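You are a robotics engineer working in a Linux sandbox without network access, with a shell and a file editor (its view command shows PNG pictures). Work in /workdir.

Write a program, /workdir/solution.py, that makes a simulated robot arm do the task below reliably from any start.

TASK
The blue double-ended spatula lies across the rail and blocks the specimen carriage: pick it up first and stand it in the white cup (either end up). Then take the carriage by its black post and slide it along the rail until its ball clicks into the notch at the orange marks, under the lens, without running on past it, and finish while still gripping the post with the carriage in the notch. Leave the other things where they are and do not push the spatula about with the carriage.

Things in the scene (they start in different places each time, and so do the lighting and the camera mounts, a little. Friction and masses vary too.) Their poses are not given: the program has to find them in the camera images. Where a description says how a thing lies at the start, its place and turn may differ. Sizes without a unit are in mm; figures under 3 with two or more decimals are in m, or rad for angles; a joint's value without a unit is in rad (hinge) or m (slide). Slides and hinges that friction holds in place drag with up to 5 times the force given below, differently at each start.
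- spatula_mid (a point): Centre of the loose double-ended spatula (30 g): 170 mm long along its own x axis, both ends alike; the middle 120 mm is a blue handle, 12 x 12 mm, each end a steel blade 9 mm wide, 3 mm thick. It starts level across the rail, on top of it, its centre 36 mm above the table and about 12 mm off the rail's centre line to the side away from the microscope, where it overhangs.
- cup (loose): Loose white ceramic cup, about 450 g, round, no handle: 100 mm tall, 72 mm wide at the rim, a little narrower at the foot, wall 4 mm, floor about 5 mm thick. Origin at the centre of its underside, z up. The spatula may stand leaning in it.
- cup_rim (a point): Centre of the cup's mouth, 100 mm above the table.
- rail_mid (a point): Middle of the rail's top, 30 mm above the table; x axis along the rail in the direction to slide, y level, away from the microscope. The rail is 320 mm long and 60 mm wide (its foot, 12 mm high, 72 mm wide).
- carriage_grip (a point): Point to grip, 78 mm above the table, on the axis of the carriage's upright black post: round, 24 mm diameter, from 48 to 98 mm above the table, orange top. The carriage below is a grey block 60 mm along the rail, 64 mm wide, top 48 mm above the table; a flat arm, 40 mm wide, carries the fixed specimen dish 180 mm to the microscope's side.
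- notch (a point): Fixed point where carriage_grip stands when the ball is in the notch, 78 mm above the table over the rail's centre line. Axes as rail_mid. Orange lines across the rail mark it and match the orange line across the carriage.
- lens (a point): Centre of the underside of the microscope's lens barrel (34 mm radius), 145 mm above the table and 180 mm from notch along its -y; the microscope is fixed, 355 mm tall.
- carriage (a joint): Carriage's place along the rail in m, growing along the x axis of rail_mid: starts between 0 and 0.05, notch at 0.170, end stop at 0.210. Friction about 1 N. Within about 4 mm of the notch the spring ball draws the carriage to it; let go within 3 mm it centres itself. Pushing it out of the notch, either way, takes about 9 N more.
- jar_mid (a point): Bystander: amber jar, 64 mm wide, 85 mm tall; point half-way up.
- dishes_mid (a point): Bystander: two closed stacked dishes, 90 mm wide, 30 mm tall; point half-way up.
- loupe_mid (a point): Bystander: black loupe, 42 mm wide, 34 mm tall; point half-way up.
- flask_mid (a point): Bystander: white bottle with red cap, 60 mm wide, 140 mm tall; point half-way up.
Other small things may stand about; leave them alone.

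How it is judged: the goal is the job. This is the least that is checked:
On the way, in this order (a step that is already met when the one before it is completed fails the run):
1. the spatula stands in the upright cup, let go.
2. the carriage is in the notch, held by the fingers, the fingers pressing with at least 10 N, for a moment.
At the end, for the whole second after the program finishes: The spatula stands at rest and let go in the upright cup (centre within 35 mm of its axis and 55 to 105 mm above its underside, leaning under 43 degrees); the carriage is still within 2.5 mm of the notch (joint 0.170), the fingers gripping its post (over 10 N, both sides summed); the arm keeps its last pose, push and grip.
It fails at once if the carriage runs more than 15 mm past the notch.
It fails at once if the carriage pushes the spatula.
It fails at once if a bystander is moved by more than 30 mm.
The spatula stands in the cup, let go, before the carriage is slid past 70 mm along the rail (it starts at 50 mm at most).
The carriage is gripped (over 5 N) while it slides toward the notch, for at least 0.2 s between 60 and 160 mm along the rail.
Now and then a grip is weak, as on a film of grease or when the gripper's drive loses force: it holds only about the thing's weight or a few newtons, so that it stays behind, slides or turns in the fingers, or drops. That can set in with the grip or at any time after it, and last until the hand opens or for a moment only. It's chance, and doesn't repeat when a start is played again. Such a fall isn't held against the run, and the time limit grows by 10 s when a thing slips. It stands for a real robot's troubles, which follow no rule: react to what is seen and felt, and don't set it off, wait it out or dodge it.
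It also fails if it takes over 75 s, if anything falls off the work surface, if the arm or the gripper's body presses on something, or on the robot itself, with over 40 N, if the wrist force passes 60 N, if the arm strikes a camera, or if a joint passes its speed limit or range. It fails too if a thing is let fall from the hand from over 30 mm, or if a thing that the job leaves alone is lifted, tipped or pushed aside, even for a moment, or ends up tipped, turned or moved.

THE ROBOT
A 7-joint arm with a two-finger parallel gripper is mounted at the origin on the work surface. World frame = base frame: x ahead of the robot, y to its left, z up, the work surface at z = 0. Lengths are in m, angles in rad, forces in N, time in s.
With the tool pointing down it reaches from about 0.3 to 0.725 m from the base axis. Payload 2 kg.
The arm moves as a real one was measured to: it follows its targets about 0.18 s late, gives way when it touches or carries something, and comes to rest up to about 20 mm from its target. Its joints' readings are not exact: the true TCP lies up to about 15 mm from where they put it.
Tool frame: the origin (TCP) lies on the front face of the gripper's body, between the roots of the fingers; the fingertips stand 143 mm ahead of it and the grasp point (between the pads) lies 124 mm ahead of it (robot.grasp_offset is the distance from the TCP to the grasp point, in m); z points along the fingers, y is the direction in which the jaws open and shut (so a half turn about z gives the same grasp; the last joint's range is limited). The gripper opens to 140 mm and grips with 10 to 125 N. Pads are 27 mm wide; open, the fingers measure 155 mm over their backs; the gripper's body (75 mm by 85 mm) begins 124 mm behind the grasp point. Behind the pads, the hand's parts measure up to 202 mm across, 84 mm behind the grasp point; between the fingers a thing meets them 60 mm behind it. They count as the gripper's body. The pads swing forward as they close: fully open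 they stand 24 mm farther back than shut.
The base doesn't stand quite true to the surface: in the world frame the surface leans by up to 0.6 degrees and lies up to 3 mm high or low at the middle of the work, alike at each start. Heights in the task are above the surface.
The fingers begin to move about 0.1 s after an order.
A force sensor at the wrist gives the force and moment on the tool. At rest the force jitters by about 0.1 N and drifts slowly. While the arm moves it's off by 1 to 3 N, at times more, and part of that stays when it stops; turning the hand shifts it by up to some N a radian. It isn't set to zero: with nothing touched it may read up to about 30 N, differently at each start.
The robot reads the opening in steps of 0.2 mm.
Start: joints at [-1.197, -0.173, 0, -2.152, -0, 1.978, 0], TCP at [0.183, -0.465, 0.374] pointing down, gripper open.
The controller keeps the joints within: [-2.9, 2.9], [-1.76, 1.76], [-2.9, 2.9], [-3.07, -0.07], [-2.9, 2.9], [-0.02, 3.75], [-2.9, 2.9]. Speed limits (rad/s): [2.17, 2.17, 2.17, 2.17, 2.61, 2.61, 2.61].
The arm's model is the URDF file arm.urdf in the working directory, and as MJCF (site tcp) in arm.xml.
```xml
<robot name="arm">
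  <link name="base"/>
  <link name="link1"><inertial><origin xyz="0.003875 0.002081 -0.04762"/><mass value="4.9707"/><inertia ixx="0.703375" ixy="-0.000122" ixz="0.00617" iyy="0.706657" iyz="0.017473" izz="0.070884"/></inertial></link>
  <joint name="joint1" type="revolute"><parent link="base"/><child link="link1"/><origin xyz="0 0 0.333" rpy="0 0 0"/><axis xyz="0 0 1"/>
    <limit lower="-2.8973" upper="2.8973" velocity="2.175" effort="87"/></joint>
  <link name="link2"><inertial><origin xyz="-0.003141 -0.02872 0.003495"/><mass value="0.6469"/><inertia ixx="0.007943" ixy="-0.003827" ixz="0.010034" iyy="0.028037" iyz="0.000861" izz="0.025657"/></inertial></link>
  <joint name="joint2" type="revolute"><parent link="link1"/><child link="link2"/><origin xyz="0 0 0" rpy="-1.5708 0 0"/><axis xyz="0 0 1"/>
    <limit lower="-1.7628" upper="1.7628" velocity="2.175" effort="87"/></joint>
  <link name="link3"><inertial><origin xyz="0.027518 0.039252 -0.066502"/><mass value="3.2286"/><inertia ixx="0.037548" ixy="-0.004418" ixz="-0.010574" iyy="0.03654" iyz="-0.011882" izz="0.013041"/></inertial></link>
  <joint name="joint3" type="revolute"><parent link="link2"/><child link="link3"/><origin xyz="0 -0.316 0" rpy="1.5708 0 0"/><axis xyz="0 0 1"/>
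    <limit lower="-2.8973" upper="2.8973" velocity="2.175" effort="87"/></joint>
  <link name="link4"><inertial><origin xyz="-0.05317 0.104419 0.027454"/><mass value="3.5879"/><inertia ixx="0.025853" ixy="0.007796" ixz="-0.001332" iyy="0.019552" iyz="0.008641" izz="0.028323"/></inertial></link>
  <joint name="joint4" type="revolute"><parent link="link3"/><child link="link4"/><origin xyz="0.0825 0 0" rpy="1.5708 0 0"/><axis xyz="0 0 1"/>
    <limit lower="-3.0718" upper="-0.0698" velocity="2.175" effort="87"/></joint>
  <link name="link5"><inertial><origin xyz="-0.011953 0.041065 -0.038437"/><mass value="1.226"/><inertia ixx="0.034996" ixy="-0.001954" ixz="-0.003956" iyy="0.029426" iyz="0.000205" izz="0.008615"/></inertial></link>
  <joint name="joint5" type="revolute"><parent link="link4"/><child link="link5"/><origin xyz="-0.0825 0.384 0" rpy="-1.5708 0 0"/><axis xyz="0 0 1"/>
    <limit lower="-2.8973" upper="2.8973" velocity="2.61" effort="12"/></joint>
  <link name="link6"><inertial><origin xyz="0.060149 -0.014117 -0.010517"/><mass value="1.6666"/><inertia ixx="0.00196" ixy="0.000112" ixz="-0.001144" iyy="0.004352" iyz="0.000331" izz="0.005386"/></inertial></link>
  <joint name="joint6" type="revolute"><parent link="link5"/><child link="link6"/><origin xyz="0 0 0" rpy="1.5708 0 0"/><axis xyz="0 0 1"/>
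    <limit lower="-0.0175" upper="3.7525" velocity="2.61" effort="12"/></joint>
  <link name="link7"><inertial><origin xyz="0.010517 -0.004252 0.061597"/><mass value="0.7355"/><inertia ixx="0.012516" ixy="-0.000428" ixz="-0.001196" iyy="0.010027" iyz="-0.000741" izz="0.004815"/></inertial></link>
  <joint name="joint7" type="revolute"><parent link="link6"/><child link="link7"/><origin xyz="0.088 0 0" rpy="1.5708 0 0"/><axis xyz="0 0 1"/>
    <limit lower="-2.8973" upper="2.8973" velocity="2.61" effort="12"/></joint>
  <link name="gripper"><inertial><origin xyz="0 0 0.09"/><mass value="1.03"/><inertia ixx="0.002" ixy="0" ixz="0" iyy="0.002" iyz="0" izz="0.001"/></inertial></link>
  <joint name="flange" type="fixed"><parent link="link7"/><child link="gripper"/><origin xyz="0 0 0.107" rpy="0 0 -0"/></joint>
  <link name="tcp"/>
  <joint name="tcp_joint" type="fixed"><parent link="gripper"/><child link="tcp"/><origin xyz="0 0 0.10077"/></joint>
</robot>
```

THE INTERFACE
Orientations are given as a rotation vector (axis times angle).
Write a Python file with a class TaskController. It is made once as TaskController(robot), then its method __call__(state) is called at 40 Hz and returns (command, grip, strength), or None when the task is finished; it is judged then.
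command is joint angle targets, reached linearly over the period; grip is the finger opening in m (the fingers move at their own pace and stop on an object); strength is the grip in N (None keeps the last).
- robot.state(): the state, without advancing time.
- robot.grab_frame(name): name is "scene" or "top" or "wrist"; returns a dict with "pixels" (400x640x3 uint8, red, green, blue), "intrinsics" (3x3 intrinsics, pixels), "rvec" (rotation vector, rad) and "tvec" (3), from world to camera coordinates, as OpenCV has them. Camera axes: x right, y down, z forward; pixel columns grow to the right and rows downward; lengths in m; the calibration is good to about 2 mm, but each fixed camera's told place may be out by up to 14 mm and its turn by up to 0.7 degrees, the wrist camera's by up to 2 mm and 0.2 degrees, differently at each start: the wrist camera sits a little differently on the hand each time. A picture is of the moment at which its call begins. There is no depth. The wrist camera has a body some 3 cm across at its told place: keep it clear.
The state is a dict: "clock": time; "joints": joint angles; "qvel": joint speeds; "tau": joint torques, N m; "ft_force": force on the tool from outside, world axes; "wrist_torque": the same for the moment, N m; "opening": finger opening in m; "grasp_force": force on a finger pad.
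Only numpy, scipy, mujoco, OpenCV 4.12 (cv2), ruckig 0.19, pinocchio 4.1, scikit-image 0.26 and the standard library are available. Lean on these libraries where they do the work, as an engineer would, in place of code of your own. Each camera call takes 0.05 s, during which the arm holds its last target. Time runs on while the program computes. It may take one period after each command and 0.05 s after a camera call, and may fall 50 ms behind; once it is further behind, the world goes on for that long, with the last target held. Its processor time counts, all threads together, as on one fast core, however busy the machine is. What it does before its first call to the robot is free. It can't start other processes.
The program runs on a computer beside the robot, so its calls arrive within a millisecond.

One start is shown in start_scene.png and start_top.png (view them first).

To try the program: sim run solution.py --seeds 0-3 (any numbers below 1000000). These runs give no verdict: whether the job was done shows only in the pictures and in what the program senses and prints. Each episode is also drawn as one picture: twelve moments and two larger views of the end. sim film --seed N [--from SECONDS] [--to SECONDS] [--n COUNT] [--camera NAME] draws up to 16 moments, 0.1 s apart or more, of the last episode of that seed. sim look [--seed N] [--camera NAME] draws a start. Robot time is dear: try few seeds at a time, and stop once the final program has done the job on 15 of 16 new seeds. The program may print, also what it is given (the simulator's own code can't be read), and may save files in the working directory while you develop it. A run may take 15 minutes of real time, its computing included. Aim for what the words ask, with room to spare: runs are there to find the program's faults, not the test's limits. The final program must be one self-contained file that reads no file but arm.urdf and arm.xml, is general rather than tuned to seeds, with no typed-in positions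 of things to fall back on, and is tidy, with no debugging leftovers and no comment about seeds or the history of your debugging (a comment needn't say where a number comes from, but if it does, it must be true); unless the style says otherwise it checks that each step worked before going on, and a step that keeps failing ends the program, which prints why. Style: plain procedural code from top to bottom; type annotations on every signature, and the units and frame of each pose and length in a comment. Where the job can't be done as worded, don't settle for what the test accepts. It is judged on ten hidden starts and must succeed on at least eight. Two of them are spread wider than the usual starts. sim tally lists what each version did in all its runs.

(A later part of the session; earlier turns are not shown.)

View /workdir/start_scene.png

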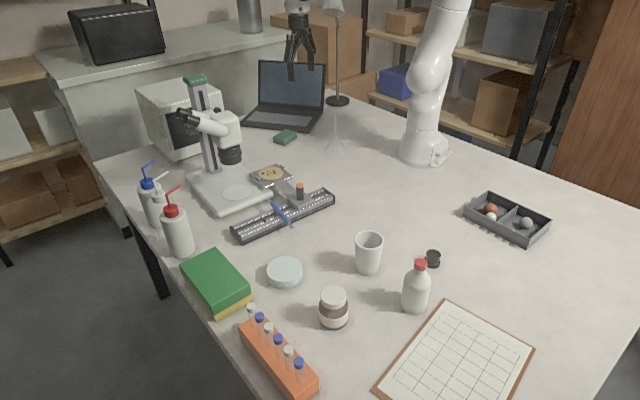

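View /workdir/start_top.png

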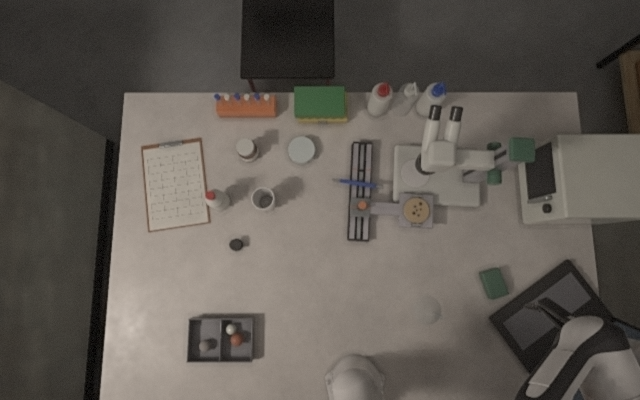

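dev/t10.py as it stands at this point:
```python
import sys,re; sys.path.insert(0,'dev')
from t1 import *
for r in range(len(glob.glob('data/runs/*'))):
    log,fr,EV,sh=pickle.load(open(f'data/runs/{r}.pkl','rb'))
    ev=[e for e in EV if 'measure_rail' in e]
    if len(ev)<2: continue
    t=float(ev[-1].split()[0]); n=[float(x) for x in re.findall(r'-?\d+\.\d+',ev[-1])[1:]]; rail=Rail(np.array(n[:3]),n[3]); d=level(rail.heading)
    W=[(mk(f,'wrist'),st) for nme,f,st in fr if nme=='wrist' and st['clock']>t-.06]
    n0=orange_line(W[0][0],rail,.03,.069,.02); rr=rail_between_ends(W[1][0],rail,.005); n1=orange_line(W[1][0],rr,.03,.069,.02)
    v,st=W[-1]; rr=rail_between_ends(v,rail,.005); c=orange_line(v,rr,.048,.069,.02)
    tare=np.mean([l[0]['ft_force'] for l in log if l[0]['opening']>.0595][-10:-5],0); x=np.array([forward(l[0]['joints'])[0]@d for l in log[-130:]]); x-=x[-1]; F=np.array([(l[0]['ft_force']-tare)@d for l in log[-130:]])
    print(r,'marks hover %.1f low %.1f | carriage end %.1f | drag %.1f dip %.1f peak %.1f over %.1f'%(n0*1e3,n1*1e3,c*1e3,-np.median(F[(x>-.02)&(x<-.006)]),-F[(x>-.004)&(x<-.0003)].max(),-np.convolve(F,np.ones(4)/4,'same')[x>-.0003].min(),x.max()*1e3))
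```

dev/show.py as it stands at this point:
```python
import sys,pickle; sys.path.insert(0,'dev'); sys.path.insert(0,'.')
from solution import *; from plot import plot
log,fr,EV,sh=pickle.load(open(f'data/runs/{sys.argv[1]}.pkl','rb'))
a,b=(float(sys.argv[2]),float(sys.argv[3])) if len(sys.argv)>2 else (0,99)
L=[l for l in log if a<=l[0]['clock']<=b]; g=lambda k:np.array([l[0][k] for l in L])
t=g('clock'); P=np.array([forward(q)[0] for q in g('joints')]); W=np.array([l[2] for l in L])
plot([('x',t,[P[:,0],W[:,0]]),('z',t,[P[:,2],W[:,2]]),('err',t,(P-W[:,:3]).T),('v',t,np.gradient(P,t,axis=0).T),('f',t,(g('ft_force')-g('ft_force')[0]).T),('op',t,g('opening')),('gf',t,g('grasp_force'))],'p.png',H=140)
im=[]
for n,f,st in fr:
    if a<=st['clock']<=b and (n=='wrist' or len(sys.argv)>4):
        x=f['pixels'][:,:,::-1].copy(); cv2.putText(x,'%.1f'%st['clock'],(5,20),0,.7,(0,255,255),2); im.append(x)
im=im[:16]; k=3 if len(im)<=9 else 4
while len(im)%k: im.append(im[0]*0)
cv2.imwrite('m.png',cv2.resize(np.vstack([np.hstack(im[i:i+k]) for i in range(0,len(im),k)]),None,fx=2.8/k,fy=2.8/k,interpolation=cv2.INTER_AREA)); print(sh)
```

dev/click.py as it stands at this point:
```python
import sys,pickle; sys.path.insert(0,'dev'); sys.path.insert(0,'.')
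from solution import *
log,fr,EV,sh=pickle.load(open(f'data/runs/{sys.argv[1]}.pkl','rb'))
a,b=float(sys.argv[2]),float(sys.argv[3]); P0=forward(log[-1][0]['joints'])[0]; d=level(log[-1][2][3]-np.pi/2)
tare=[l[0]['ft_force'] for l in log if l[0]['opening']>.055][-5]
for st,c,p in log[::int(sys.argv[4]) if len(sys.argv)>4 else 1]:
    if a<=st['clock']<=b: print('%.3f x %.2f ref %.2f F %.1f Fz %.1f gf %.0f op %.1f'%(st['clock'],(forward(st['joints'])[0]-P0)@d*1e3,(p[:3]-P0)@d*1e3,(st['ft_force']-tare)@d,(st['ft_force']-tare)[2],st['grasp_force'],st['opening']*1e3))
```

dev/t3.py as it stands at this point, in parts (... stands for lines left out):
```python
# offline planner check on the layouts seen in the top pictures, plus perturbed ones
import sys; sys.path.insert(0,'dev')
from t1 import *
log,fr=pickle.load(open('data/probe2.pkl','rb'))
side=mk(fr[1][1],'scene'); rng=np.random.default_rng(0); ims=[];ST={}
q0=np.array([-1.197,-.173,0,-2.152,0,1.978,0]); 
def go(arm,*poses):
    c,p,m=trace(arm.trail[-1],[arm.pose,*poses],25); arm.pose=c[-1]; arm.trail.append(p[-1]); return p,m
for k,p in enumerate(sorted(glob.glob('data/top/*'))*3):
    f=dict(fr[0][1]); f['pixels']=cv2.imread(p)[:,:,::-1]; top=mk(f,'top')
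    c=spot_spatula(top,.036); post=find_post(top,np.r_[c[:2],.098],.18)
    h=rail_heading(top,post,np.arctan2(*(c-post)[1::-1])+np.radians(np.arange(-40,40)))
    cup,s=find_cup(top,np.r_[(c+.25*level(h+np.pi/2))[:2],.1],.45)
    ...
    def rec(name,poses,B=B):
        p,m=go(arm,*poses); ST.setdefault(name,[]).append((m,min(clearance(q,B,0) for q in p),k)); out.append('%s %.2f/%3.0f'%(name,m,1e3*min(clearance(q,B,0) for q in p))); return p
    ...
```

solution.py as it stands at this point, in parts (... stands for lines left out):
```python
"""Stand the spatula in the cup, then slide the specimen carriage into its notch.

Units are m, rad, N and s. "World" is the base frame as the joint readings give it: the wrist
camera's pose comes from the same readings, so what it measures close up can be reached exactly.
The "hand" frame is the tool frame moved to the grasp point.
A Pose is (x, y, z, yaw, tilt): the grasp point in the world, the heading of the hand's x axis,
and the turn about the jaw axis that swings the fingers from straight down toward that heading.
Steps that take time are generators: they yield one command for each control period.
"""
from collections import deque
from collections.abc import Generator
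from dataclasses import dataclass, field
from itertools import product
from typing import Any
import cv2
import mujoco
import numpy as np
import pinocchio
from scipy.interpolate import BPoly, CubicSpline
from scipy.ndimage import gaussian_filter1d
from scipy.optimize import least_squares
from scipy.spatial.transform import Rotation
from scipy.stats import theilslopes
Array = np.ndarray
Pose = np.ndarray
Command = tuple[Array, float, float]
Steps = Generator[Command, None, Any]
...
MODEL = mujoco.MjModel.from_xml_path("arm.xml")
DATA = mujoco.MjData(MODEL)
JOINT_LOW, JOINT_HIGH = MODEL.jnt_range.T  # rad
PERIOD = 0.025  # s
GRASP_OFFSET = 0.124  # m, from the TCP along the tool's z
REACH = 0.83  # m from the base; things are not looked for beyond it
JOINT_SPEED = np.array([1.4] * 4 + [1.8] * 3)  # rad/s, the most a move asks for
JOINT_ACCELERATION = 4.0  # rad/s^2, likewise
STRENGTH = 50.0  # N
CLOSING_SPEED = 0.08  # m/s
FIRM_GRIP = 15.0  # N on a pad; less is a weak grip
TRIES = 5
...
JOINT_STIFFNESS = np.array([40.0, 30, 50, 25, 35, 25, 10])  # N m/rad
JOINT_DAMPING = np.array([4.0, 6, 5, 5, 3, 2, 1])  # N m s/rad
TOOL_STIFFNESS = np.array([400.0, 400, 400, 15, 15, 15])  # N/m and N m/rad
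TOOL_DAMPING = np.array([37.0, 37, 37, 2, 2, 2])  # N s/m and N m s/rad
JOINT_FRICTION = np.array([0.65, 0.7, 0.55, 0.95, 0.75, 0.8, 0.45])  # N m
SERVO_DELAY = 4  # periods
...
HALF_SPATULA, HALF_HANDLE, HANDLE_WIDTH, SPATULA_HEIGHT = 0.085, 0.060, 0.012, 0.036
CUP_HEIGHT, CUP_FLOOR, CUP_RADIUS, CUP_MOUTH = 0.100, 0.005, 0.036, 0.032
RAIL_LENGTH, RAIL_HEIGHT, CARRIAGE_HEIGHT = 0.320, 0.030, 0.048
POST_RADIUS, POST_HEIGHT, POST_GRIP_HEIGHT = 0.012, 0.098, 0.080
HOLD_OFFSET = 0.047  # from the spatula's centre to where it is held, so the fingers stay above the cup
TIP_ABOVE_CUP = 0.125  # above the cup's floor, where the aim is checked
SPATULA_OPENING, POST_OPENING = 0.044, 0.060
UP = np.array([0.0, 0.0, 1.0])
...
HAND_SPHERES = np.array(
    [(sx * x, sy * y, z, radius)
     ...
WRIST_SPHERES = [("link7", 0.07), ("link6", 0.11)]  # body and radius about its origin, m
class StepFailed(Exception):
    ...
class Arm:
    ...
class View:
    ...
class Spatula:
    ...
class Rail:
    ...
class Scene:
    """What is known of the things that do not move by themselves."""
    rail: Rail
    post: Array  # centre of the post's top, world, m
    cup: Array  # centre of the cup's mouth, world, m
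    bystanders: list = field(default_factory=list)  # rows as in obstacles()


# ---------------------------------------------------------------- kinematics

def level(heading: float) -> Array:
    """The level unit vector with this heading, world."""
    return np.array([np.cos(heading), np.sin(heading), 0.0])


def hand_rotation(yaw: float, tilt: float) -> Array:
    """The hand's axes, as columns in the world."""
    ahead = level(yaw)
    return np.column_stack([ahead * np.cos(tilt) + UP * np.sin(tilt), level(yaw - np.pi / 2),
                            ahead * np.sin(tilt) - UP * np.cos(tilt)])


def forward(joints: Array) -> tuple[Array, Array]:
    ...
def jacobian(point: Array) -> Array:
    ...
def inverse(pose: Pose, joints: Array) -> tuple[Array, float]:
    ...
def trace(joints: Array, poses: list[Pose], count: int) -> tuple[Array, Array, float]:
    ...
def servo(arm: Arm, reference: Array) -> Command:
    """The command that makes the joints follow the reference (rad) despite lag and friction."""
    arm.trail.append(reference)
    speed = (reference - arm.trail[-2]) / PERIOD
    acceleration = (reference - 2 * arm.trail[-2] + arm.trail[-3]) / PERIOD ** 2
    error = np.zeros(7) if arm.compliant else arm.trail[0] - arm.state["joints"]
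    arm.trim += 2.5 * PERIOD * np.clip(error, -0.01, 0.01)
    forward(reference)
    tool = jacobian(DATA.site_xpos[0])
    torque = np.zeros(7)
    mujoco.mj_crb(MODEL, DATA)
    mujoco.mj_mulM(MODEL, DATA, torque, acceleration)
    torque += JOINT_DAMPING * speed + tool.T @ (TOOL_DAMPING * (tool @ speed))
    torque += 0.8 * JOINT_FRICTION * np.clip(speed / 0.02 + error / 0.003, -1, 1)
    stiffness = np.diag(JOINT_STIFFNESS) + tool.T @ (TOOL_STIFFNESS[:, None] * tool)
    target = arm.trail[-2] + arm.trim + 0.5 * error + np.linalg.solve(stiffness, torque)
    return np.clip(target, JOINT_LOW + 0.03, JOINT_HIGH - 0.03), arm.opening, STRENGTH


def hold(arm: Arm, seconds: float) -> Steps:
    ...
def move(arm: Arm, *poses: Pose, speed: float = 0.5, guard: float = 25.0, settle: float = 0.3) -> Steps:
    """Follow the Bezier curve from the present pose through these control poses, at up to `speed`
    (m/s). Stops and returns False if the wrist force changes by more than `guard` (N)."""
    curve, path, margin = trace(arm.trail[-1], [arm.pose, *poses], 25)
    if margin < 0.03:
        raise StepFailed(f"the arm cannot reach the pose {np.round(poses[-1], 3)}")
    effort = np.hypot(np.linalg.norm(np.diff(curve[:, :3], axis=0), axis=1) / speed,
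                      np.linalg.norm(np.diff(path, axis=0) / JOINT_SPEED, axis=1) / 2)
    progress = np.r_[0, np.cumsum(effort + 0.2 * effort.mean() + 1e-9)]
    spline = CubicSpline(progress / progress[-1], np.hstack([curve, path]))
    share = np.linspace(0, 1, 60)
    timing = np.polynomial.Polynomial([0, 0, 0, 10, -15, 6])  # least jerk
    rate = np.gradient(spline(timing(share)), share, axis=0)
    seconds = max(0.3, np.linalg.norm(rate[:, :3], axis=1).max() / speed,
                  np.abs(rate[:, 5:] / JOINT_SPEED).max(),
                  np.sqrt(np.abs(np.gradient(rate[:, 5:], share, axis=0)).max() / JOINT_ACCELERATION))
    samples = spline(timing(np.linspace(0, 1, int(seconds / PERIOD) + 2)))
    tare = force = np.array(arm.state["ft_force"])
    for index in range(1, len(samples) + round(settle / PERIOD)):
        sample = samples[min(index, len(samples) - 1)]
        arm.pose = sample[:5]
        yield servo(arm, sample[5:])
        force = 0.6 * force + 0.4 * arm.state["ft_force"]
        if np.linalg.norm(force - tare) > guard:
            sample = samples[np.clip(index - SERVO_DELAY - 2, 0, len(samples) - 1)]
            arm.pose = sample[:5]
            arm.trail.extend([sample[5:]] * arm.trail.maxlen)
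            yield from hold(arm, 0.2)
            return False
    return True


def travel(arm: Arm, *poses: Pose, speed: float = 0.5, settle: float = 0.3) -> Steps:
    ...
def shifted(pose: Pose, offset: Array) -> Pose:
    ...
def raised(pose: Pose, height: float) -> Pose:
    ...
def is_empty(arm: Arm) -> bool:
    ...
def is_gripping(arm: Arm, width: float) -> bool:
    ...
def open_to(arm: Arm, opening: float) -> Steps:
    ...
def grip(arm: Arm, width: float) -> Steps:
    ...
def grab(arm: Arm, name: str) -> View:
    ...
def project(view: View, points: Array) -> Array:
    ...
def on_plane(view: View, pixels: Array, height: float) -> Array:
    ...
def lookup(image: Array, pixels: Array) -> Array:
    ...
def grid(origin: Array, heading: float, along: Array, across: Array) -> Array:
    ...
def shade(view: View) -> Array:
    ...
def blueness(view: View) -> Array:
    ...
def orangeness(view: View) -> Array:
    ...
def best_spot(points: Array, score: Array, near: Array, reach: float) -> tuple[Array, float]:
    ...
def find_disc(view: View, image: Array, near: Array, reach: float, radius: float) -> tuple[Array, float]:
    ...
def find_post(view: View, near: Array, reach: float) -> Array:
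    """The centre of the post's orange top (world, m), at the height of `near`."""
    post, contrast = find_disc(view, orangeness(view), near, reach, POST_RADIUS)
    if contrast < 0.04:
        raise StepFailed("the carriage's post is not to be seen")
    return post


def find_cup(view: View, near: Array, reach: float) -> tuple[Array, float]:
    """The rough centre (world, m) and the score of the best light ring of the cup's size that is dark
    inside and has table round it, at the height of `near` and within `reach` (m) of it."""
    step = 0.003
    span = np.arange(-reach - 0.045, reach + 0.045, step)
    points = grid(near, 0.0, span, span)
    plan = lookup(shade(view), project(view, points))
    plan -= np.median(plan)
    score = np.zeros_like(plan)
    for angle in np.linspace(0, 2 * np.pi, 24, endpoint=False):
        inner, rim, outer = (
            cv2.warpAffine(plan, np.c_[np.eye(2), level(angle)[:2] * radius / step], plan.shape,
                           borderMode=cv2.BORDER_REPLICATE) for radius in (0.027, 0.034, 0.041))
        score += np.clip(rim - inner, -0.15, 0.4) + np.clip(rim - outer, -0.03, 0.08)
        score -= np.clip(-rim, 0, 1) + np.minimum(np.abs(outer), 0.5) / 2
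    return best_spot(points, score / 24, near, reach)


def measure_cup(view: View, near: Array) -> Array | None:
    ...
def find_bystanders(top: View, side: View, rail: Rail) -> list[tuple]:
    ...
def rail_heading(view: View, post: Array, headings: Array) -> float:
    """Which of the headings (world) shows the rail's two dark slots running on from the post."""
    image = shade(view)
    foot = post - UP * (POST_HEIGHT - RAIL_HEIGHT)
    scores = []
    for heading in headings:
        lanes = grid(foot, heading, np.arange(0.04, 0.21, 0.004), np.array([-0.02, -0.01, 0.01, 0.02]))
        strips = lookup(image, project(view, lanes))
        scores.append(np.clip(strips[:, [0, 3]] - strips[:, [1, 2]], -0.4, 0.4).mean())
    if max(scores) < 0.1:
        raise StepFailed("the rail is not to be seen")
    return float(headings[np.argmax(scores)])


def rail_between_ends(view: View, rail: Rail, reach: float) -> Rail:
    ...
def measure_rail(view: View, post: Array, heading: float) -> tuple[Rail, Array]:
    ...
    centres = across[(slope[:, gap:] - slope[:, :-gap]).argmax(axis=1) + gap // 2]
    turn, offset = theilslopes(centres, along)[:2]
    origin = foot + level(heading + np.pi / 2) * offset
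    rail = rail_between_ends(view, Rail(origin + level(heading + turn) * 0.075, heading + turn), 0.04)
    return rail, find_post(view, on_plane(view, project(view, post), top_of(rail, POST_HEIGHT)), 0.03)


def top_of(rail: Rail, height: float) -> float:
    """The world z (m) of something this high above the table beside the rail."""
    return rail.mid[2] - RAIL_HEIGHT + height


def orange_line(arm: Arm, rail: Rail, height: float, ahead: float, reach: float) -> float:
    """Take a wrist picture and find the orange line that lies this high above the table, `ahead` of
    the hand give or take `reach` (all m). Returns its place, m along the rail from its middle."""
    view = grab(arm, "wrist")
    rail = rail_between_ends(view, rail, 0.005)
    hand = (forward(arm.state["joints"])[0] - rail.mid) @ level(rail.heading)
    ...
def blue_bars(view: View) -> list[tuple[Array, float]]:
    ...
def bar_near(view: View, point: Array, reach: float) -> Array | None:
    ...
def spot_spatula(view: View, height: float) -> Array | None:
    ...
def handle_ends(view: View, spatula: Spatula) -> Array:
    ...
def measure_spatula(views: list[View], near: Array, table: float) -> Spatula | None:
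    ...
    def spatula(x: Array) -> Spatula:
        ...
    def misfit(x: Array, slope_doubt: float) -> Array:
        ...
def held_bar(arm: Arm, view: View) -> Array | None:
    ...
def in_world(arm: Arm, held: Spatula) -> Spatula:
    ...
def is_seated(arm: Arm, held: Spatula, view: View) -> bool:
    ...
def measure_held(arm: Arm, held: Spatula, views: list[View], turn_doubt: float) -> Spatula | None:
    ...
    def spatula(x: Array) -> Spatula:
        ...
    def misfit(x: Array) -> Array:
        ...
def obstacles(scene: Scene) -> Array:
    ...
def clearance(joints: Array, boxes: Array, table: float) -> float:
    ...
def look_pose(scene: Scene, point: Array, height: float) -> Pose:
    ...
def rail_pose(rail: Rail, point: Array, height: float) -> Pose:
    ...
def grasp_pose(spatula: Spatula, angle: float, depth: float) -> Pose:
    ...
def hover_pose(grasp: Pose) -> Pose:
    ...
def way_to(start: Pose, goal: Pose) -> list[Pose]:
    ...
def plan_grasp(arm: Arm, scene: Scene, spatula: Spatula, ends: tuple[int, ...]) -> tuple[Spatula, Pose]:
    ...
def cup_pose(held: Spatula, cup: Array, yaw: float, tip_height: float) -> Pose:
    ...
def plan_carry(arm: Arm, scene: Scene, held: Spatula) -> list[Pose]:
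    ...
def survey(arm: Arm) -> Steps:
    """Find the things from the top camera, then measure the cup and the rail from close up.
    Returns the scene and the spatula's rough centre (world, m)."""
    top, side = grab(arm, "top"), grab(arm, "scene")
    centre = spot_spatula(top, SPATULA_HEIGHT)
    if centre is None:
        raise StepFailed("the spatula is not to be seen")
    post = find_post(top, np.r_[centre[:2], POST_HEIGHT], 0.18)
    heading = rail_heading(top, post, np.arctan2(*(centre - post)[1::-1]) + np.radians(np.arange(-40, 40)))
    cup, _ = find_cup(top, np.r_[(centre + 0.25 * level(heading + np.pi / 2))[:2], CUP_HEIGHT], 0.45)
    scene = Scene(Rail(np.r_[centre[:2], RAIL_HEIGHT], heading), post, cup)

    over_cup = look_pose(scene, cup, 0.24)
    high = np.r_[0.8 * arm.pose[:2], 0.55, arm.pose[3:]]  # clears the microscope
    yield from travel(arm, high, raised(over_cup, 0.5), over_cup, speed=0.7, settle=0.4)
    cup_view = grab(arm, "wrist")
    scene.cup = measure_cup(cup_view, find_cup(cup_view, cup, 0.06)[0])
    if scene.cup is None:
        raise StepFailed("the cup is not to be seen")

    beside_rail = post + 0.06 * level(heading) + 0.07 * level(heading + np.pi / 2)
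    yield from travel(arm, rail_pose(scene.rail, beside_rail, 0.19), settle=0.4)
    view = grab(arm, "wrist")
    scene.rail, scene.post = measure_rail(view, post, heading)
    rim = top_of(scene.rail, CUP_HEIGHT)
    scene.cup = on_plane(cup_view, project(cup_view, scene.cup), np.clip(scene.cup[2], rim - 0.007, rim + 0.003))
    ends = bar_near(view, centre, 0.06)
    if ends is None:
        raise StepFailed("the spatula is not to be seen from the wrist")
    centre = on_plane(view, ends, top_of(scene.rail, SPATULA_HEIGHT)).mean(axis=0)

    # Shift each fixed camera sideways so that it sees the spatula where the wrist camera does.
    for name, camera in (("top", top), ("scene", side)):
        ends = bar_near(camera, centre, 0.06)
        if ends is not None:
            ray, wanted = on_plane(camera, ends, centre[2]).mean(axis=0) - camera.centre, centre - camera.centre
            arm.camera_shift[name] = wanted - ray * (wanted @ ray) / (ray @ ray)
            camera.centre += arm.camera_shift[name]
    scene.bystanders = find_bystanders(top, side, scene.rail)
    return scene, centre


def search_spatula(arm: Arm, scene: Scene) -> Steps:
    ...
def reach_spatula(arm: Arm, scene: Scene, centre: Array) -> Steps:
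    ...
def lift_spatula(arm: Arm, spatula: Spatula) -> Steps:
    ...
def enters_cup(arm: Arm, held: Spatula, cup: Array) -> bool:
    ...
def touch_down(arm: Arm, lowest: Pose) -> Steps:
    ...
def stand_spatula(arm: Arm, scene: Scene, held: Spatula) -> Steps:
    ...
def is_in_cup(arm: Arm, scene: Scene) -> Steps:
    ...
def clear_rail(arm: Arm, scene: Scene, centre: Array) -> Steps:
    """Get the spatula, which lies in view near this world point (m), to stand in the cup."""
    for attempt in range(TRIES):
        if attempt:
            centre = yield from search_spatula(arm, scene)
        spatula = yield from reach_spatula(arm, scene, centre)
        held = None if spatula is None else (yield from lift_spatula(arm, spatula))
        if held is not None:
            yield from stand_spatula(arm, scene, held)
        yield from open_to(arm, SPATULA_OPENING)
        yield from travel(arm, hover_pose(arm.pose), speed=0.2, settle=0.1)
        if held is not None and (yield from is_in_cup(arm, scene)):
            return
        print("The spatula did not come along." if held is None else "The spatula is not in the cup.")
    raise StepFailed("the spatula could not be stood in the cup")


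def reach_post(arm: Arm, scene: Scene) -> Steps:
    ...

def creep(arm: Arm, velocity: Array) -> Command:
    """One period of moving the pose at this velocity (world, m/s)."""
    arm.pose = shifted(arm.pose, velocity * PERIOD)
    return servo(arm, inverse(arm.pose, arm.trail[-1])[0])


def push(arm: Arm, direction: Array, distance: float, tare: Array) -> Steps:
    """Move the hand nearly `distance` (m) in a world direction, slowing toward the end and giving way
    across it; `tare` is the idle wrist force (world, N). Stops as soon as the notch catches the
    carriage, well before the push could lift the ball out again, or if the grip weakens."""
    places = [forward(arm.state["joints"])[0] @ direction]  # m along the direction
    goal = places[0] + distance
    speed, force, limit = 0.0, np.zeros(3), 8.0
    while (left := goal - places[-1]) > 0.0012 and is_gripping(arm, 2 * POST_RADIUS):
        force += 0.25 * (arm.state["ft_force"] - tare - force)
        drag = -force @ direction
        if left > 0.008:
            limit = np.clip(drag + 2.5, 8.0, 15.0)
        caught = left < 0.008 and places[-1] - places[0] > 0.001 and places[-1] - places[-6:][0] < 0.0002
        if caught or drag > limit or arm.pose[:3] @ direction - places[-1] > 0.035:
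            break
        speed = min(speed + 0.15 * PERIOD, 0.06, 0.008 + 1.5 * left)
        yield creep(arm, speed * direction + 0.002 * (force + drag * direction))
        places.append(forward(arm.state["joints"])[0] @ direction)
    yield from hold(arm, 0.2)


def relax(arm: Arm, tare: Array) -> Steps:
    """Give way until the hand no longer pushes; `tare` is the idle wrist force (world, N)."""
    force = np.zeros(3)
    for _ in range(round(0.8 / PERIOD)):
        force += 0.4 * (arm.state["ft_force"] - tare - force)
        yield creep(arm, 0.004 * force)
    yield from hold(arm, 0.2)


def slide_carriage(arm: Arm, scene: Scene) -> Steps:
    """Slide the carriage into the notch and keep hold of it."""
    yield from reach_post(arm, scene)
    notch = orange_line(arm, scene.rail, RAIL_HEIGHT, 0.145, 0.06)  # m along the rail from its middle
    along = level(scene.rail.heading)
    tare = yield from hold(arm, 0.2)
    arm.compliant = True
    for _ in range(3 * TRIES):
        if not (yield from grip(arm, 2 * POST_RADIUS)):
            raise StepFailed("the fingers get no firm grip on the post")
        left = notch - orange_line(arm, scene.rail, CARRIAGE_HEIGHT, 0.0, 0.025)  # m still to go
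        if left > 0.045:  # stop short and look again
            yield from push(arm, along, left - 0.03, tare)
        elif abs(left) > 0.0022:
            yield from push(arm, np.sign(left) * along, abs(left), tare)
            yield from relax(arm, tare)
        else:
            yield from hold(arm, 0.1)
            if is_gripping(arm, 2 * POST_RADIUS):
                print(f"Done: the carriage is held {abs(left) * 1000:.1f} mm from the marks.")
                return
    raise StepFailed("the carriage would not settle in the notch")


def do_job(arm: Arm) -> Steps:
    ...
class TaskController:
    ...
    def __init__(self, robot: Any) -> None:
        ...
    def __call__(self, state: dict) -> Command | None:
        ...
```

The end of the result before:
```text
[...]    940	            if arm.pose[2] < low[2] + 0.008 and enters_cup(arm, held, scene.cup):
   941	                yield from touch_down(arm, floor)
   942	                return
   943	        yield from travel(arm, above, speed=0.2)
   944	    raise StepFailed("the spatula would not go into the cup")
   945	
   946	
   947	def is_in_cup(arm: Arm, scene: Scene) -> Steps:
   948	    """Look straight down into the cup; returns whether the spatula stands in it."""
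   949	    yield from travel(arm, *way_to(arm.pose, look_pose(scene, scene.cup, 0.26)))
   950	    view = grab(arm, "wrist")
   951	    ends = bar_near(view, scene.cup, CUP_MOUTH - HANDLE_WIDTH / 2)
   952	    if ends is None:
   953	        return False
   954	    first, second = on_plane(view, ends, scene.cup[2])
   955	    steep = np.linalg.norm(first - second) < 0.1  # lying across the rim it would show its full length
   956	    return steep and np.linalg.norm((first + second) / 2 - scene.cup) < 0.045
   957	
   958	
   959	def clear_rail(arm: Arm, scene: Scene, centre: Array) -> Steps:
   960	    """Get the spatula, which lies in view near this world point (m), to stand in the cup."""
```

```bash
cd /workdir; python - <<'E'
s=open('solution.py').read()
def rep(a,b):
    global s
    assert s.count(a)==1,(s.count(a),a); s=s.replace(a,b)
def between(a,b,new):
    global s
    i=s.index(a); j=s.index(b,i) if b else len(s); s=s[:i]+new+s[j:]
rep("camera's pose comes from the same readings, so what it measures close up can be reached exactly.","camera's pose comes from the same readings, so their errors mostly cancel in what it sees close up.")
rep('''    """The command that makes the joints follow the reference (rad) despite lag and friction."""''','''    """The command that makes the joints follow the reference (rad) despite lag and friction: it leads
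    by the stretch of the servo's springs that the motion needs, and feeds back the joints' error."""''')
rep('''    effort = np.hypot(''','''    # Spread the curve's parameter so that the hand and the joints are about evenly busy along it.
    effort = np.hypot(''')
rep("def find_cup(view: View, near: Array, reach: float) -> tuple[Array, float]:","def find_cup(view: View, near: Array, reach: float) -> Array:")
rep('''    """The rough centre (world, m) and the score of the best light ring of the cup's size that is dark
    inside and has table round it, at the height of `near` and within `reach` (m) of it."""''','''    """The rough centre (world, m) of the best light ring of the cup's size that is dark inside and
    has table round it, at the height of `near` and within `reach` (m) of it."""''')
rep("return best_spot(points, score / 24, near, reach)","return best_spot(points, score, near, reach)[0]")
rep("cup, _ = find_cup(top,","cup = find_cup(top,")
rep("find_cup(cup_view, cup, 0.06)[0]","find_cup(cup_view, cup, 0.06)")
t='''def top_of(rail: Rail, height: float) -> float:
    """The world z (m) of something this high above the table beside the rail."""
    return rail.mid[2] - RAIL_HEIGHT + height


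'''
rep(t,''); rep("def hand_rotation(",t+"def hand_rotation(")
rep("---- kinematics","---- geometry and kinematics")
rep('''    """Which of the headings (world) shows the rail's two dark slots running on from the post."""''','''    """Which of the headings (world, rad) shows the rail's two dark slots running on from the post,
    given by its top (world, m)."""''')
rep('''    """The centre of the post's orange top (world, m), at the height of `near`."""''','''    """The centre of the post's orange top (world, m), at the height of `near` and within `reach` (m)."""''')
rep('''        yield from travel(arm, hover_pose(arm.pose), speed=0.2, settle=0.1)
''','''        if arm.pose[2] < scene.cup[2] + 0.1:  # back off, unless it dropped while the hand was up
            yield from travel(arm, hover_pose(arm.pose), speed=0.2, settle=0.1)
''')
between('def push(','def slide_carriage','''def push(arm: Arm, direction: Array, distance: float, tare: Array) -> Steps:
    """Move the hand nearly `distance` (m) in a world direction, slowing toward the end; `tare` is the
    idle wrist force (world, N). Stops as soon as the notch catches the carriage, before the push
    could lift the ball out again, or if the grip weakens or something resists."""
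    places = [forward(arm.state["joints"])[0] @ direction]  # m along the direction
    goal = places[0] + distance
    speed, drag, limit = 0.0, 0.0, 8.0  # m/s, N, N
    while (left := goal - places[-1]) > 0.0012 and is_gripping(arm, 2 * POST_RADIUS):
        drag += 0.25 * ((tare - arm.state["ft_force"]) @ direction - drag)
        if left > 0.008:  # nearer than this, the limit stays a little above the drag of plain sliding
            limit = np.clip(drag + 2.5, 8.0, 15.0)
        caught = left < 0.008 and places[-1] - places[0] > 0.001 and places[-1] - places[-6:][0] < 0.0002
        if caught or drag > limit or arm.pose[:3] @ direction - places[-1] > 0.035:
            break
        speed = min(speed + 0.15 * PERIOD, 0.06, 0.008 + 1.5 * left)
        yield creep(arm, speed * direction)
        places.append(forward(arm.state["joints"])[0] @ direction)
    yield from hold(arm, 0.2)


def relax(arm: Arm, direction: Array, tare: Array) -> Steps:
    """Give way in a world direction until the hand no longer pushes along it, so that the ball can
    centre the carriage; `tare` is the idle wrist force (world, N)."""
    force = 0.0
    for _ in range(round(0.8 / PERIOD)):
        force += 0.4 * ((arm.state["ft_force"] - tare) @ direction - force)
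        yield creep(arm, 0.004 * force * direction)
    yield from hold(arm, 0.2)


''')
rep("relax(arm, tare)","relax(arm, along, tare)")
open('solution.py','w').write(s)
t=open('dev/t3.py').read()
t=t.replace("cup,s=find_cup","cup=find_cup")
t=t.replace("ST.setdefault(name,[])","CL.append((min(clearance(q,CLUT,-1) for q in p),name,k)); ST.setdefault(name,[])").replace("ims=[];ST={}","""ims=[];ST={};CL=[]
T=mk(fr[0][1],'top'); T.centre=T.centre+[.023,-.0245,.008]
pp=lambda u,v,z:on_plane(T,np.array([u,v],float),z)[:2]
CLUT=np.array([(*pp(381,100,.16),0,0,0,.04,.24),(*pp(408,100,.14),0,0,0,.04,.22),(*pp(434,100,.16),0,0,0,.04,.24),(*pp(248,116,.05),0,.03,.1,0,.12),(*pp(320,114,.05),0,.06,.09,0,.055),(*pp(432,316,.0),0,0,0,.04,.18)]);print(CLUT)""")
t+="print(sorted(CL)[:8])\n"
open('dev/t3.py','w').write(t)
E
python dev/t3.py | grep -v '^[0-9]* cup(' ; sed -n '/^def clear_rail/,$p' solution.py
```

```text
[[ 0.896  -0.0921  0.      0.      0.      0.04    0.24  ]
 [ 0.9036 -0.1833  0.      0.      0.      0.04    0.22  ]
 [ 0.8922 -0.2605  0.      0.      0.      0.04    0.24  ]
 [ 0.8992  0.3531  0.      0.03    0.1     0.      0.12  ]
 [ 0.901   0.1022  0.      0.06    0.09    0.      0.055 ]
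 [ 0.2132 -0.2492  0.      0.      0.      0.04    0.18  ]]
cup margin [ 0.4954  0.1228 44.    ] gap [0.9186 0.081  9.    ]
rail margin [ 0.4954  0.0898 44.    ] gap [ 1.0274  0.0536 98.    ]
hov margin [ 0.3882  0.0896 74.    ] gap [ 0.9781  0.017  86.    ]
gr margin [  0.3882   0.0099 114.    ] gap [  0.7342   0.0029 108.    ]
carry margin [ 0.3888  0.0231 34.    ] gap [  0.5844   0.0076 108.    ]
ins margin [ 0.2533  0.0144 73.    ] gap [ 0.5455  0.0041 58.    ]
back margin [ 0.2533  0.0144 73.    ] gap [ 0.5455  0.0041 58.    ]
look margin [ 0.2928  0.0957 34.    ] gap [ 0.5648  0.0561 68.    ]
post margin [  0.5146   0.0344 113.    ] gap [ 0.8261  0.0343 83.    ]
notch margin [ 0.5263  0.025  38.    ] gap [ 0.8781  0.0237 71.    ]
[(0.0458999178249986, 'notch', 71), (0.0458999178249986, 'notch', 111), (0.045899917824998714, 'notch', 31), (0.05955521912200822, 'notch', 81), (0.05955521912200825, 'notch', 41), (0.05955521912200836, 'notch', 1), (0.06169287719197184, 'gr', 31), (0.06169287719197188, 'gr', 111)]
def clear_rail(arm: Arm, scene: Scene, centre: Array) -> Steps:
    """Get the spatula, which lies in view near this world point (m), to stand in the cup."""
    for attempt in range(TRIES):
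        if attempt:
            centre = yield from search_spatula(arm, scene)
        spatula = yield from reach_spatula(arm, scene, centre)
        held = None if spatula is None else (yield from lift_spatula(arm, spatula))
        if held is not None:
            yield from stand_spatula(arm, scene, held)
        yield from open_to(arm, SPATULA_OPENING)
        if arm.pose[2] < scene.cup[2] + 0.1:  # back off, unless it dropped while the hand was up
            yield from travel(arm, hover_pose(arm.pose), speed=0.2, settle=0.1)
        if held is not None and (yield from is_in_cup(arm, scene)):
            return
        print("The spatula did not come along." if held is None else "The spatula is not in the cup.")
    raise StepFailed("the spatula could not be stood in the cup")


def reach_post(arm: Arm, scene: Scene) -> Steps:
    """Put the open fingers before and behind the post, so that pushing needs no friction."""
    arm.opening = POST_OPENING
    above = rail_pose(scene.rail, scene.post, 0.15)
    yield from travel(arm, *way_to(arm.pose, above), settle=0.4)
    for _ in range(TRIES):
        scene.rail, scene.post = measure_rail(grab(arm, "wrist"), scene.post, scene.rail.heading)
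        grasp = rail_pose(scene.rail, scene.post, POST_GRIP_HEIGHT)
        if (yield from move(arm, raised(grasp, above[2] - 0.02), grasp, speed=0.12, guard=8.0)):
            return
        yield from travel(arm, above, speed=0.15, settle=0.4)
    raise StepFailed("the fingers cannot get down beside the post")


def creep(arm: Arm, velocity: Array) -> Command:
    """One period of moving the pose at this velocity (world, m/s)."""
    arm.pose = shifted(arm.pose, velocity * PERIOD)
    return servo(arm, inverse(arm.pose, arm.trail[-1])[0])


def push(arm: Arm, direction: Array, distance: float, tare: Array) -> Steps:
    """Move the hand nearly `distance` (m) in a world direction, slowing toward the end; `tare` is the
    idle wrist force (world, N). Stops as soon as the notch catches the carriage, before the push
    could lift the ball out again, or if the grip weakens or something resists."""
    places = [forward(arm.state["joints"])[0] @ direction]  # m along the direction
    goal = places[0] + distance
    speed, drag, limit = 0.0, 0.0, 8.0  # m/s, N, N
    while (left := goal - places[-1]) > 0.0012 and is_gripping(arm, 2 * POST_RADIUS):
        drag += 0.25 * ((tare - arm.state["ft_force"]) @ direction - drag)
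        if left > 0.008:  # nearer than this, the limit stays a little above the drag of plain sliding
            limit = np.clip(drag + 2.5, 8.0, 15.0)
        caught = left < 0.008 and places[-1] - places[0] > 0.001 and places[-1] - places[-6:][0] < 0.0002
        if caught or drag > limit or arm.pose[:3] @ direction - places[-1] > 0.035:
            break
        speed = min(speed + 0.15 * PERIOD, 0.06, 0.008 + 1.5 * left)
        yield creep(arm, speed * direction)
        places.append(forward(arm.state["joints"])[0] @ direction)
    yield from hold(arm, 0.2)


def relax(arm: Arm, direction: Array, tare: Array) -> Steps:
    """Give way in a world direction until the hand no longer pushes along it, so that the ball can
    centre the carriage; `tare` is the idle wrist force (world, N)."""
    force = 0.0
    for _ in range(round(0.8 / PERIOD)):
        force += 0.4 * ((arm.state["ft_force"] - tare) @ direction - force)
        yield creep(arm, 0.004 * force * direction)
    yield from hold(arm, 0.2)


def slide_carriage(arm: Arm, scene: Scene) -> Steps:
    """Slide the carriage into the notch and keep hold of it."""
    yield from reach_post(arm, scene)
    notch = orange_line(arm, scene.rail, RAIL_HEIGHT, 0.145, 0.06)  # m along the rail from its middle
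    along = level(scene.rail.heading)
    tare = yield from hold(arm, 0.2)
    arm.compliant = True
    for _ in range(3 * TRIES):
        if not (yield from grip(arm, 2 * POST_RADIUS)):
            raise StepFailed("the fingers get no firm grip on the post")
        left = notch - orange_line(arm, scene.rail, CARRIAGE_HEIGHT, 0.0, 0.025)  # m still to go
        if left > 0.045:  # stop short and look again
            yield from push(arm, along, left - 0.03, tare)
        elif abs(left) > 0.0022:
            yield from push(arm, np.sign(left) * along, abs(left), tare)
            yield from relax(arm, along, tare)
        else:
            yield from hold(arm, 0.1)
            if is_gripping(arm, 2 * POST_RADIUS):
                print(f"Done: the carriage is held {abs(left) * 1000:.1f} mm from the marks.")
                return
    raise StepFailed("the carriage would not settle in the notch")


def do_job(arm: Arm) -> Steps:
    """The whole job."""
    scene, centre = yield from survey(arm)
    yield from clear_rail(arm, scene, centre)
    yield from slide_carriage(arm, scene)


class TaskController:
    """Runs the job's steps, one command at each call."""

    def __init__(self, robot: Any) -> None:
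        state = robot.state()
        point, rotation = forward(state["joints"])
        pose = np.r_[point, np.arctan2(rotation[1, 0], rotation[0, 0]), 0.0]
        joints, _ = inverse(pose, np.array(state["joints"]))
        self.arm = Arm(robot, state, pose, deque([joints] * (SERVO_DELAY + 1), maxlen=SERVO_DELAY + 1))
        self.steps = do_job(self.arm)

    def __call__(self, state: dict) -> Command | None:
        self.arm.state = state
        try:
            return next(self.steps, None)
        except StepFailed as reason:
            print(f"Stopping: {reason}.")
            return None
```

```bash
cd /workdir; sim run dev/wrap.py --seeds 123,131 | grep -v -e bystanders -e measure_rail -e plan_; python dev/t10.py | tail -2; python dev/show.py 23 21 40
```

View /workdir/p.png

```text
seed 123: ran (33.27 s, 0.72 s of it while the program computed)
  peaks (forces smoothed over 0.04 s; joint_speed as a share of its limit): {'wrist_N': 6.1, 'joint_speed': 0.64}
  printed:
      4.5 measure_cup -> [0.6187 0.1811 0.103 ]
      6.0 measure_spatula -> ([ 0.6285 -0.1018  0.0426], [ 0.5174  0.8557 -0.    ])
      8.4 measure_spatula -> ([ 0.627  -0.1012  0.04  ], [0.5147 0.8574 0.001 ])
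     11.6 measure_held -> ([-0.0373  0.0013  0.0309], [-0.8172  0.      0.5763])
     12.2 is_seated -> True
     15.1 measure_cup -> [0.6164 0.1775 0.1015]
     15.1 is_seated -> True
     17.1 enters_cup -> True
     18.5 GUARD 3.0 at [0.6203 0.1874 0.1347 1.0702 0.7854] short by [-0.0003 -0.0006 -0.0042]
     20.0-22.3 is_in_cup -> True
     22.3-25.6 reach_post -> None
     25.6 orange_line -> 0.0679
     26.7 orange_line -> -0.0648
     29.5 orange_line -> 0.0377
     31.8 orange_line -> 0.0674
    Done: the carriage is held 0.5 mm from the marks.
    saved run 22
seed 131: ran (43.28 s, 0.83 s of it while the program computed)
  peaks (forces smoothed over 0.04 s; joint_speed as a share of its limit): {'wrist_N': 7.11, 'joint_speed': 0.67}
  printed:
      4.7 measure_cup -> [0.6108 0.2152 0.102 ]
      6.2 measure_spatula -> ([ 0.6831 -0.0508  0.0432], [0.3386 0.9409 0.0001])
      8.4 measure_spatula -> ([ 0.682  -0.0496  0.0417], [0.3389 0.9408 0.0006])
     11.5 measure_held -> ([-0.0395  0.0014  0.0278], [-0.8645  0.      0.5027])
     12.2 is_seated -> False
    The spatula did not come along.
     14.6-16.3 search_spatula -> [ 0.6867 -0.0533  0.0264]
     16.3 measure_spatula -> ([ 0.6832 -0.0511  0.0443], [0.3474 0.9377 0.0001])
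     18.3 measure_spatula -> ([ 0.6816 -0.0497  0.0424], [0.3472 0.9378 0.0005])
     21.5 measure_held -> ([-0.0395  0.0015  0.0277], [-0.8648  0.      0.5022])
     22.1 is_seated -> True
     25.0 measure_cup -> [0.6074 0.2114 0.1005]
     25.0 is_seated -> True
     27.1 enters_cup -> True
     28.4 GUARD 3.0 at [0.6125 0.2255 0.1333 1.1241 0.8178] short by [-0.0005 -0.0011 -0.0052]
     29.9-32.3 is_in_cup -> True
     32.3-35.6 reach_post -> None
     35.6 orange_line -> 0.0680
     36.7 orange_line -> -0.0729
     39.6 orange_line -> 0.0381
     41.8 orange_line -> 0.0672
    Done: the carriage is held 0.7 mm from the marks.
    saved run 23
seed 123 drawn, picture: /workdir/pics/film_26_123.png
seed 131 drawn, picture: /workdir/pics/film_26_131.png
2 run
{'top': array([ 0.020735  , -0.00515154,  0.00588307]), 'scene': array([ 0.00189573, -0.01775223,  0.01923378])}
Traceback (most recent call last):
  File "/workdir/dev/t10.py", line 9, in <module>
    n0=orange_line(W[0][0],rail,.03,.069,.02); rr=rail_between_ends(W[1][0],rail,.005); n1=orange_line(W[1][0],rr,.03,.069,.02)
  File "/workdir/solution.py", line 496, in orange_line
    view = grab(arm, "wrist")
  File "/workdir/solution.py", line 306, in grab
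    frame = arm.robot.grab_frame(name)
            ^^^^^^^^^
AttributeError: 'View' object has no attribute 'robot'
```

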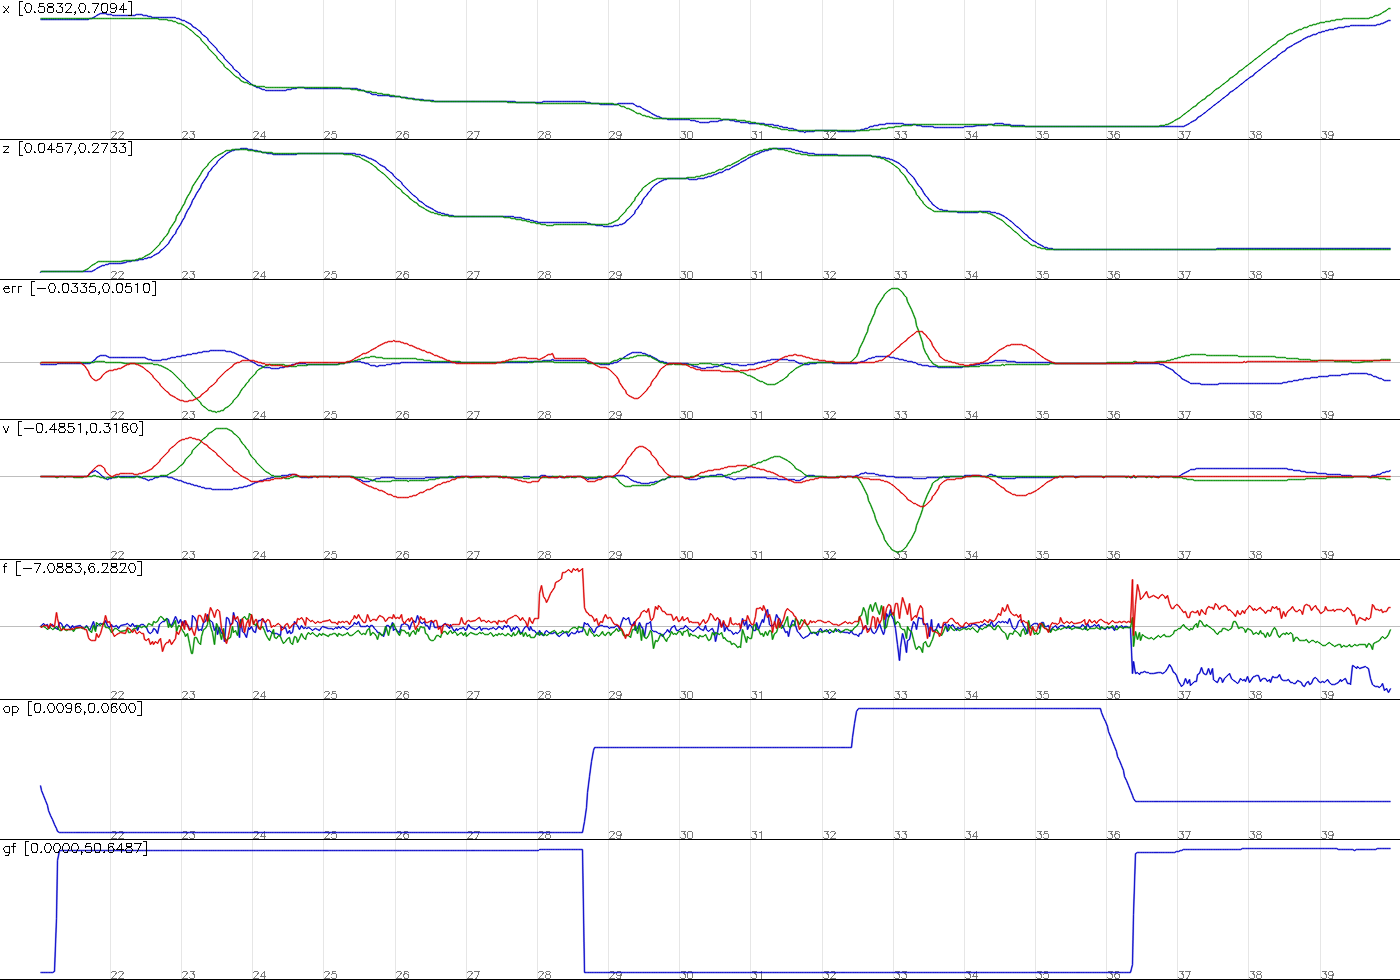

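```bash
cd /workdir; python dev/show.py 23 10.5 13; python -c "
import cv2; cv2.imwrite('m.png',cv2.imread('m.png')[:,:1200])"; python dev/click.py 23 11.2 13.2 8; python dev/click.py 23 40.2 41.8 4; md5sum solution.py; sim tally
```

View /workdir/m.png

```text
{'top': array([ 0.020735  , -0.00515154,  0.00588307]), 'scene': array([ 0.00189573, -0.01775223,  0.01923378])}
11.242 x -47.34 ref -46.37 F 0.2 Fz -0.2 gf 0 op 12.5
11.442 x -47.04 ref -46.37 F 0.1 Fz -0.8 gf 49 op 9.8
11.692 x -47.07 ref -46.37 F 0.2 Fz -0.7 gf 4 op 11.8
11.892 x -42.31 ref -46.37 F 0.3 Fz -0.6 gf 55 op 9.3
12.092 x -43.09 ref -46.37 F -0.2 Fz -1.2 gf 55 op 9.3
12.342 x -42.86 ref -46.37 F 0.2 Fz -0.7 gf 55 op 9.3
12.542 x -45.62 ref -46.37 F -0.0 Fz -0.8 gf 55 op 9.3
12.742 x -48.14 ref -46.37 F -0.3 Fz 0.1 gf 55 op 9.3
12.942 x -47.56 ref -46.37 F -0.5 Fz 2.0 gf 55 op 9.3
13.142 x -47.55 ref -46.37 F -0.0 Fz 2.2 gf 55 op 9.3
40.233 x -11.80 ref -1.54 F -5.0 Fz 1.6 gf 50 op 22.1
40.333 x -8.60 ref 0.91 F -5.3 Fz 1.0 gf 50 op 22.1
40.433 x -5.99 ref 2.93 F -5.0 Fz 1.3 gf 50 op 22.1
40.533 x -3.53 ref 4.59 F -4.5 Fz 0.7 gf 50 op 22.1
40.633 x 0.31 ref 5.51 F -7.4 Fz 7.6 gf 50 op 22.1
40.733 x 0.30 ref 5.51 F -6.2 Fz 0.8 gf 51 op 22.1
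40.833 x 0.31 ref 5.27 F -6.2 Fz 1.4 gf 51 op 22.1
40.933 x 0.22 ref 3.30 F -5.2 Fz 2.6 gf 51 op 22.1
41.033 x 0.16 ref 1.43 F -4.3 Fz 2.5 gf 50 op 22.1
41.133 x 0.13 ref -0.30 F -4.2 Fz 2.7 gf 50 op 22.1
41.233 x 0.12 ref -1.80 F -3.2 Fz 2.9 gf 49 op 22.1
41.333 x 0.09 ref -2.97 F -2.0 Fz 2.6 gf 49 op 22.1
41.433 x 0.07 ref -3.81 F -1.7 Fz 2.4 gf 49 op 22.1
41.533 x 0.04 ref -4.44 F -0.8 Fz 2.2 gf 49 op 22.1
41.633 x -0.00 ref -4.72 F -0.5 Fz 2.1 gf 49 op 22.1
41.733 x -0.01 ref -4.72 F -0.3 Fz 2.4 gf 49 op 22.1
b3e563f8e182a727563937e73521a5a3  solution.py
version 1, dev/probe.py: 1 runs, on seeds 1; peak wrist force 2 N, highest fall 0 mm, largest shift of a thing to be left alone 0 mm
version 2, dev/probe2.py: 1 runs, on seeds 1; peak wrist force 2 N, highest fall 0 mm, largest shift of a thing to be left alone 0 mm
version 3, dev/wrap.py: 1 runs, on seeds 1; peak wrist force 13 N, highest fall 1 mm, largest shift of a thing to be left alone 0 mm
version 4, dev/wrap.py: 4 runs, on seeds 7,104,109,139; peak wrist force 11 N, highest fall 0 mm, largest shift of a thing to be left alone 0 mm
version 5, dev/fault.py: 4 runs, on seeds 2-5; peak wrist force 8 N, highest fall 86 mm, largest shift of a thing to be left alone 0 mm
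version 6, dev/fault.py: 13 runs, on seeds 6,8,10-17; peak wrist force 12 N, highest fall 95 mm, largest shift of a thing to be left alone 5 mm
version 7, dev/wrap.py: 2 runs, on seeds 123,131; peak wrist force 7 N, highest fall 0 mm, largest shift of a thing to be left alone 0 mm
The program as it stands hasn't run.
```

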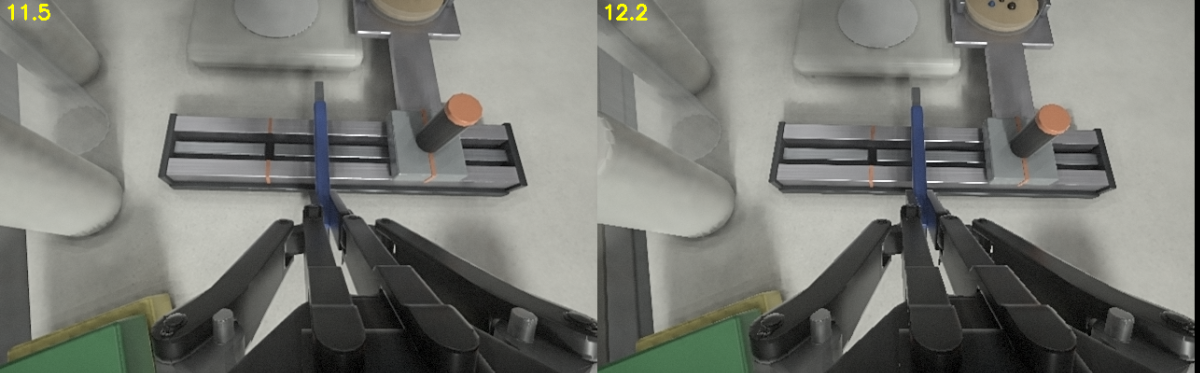

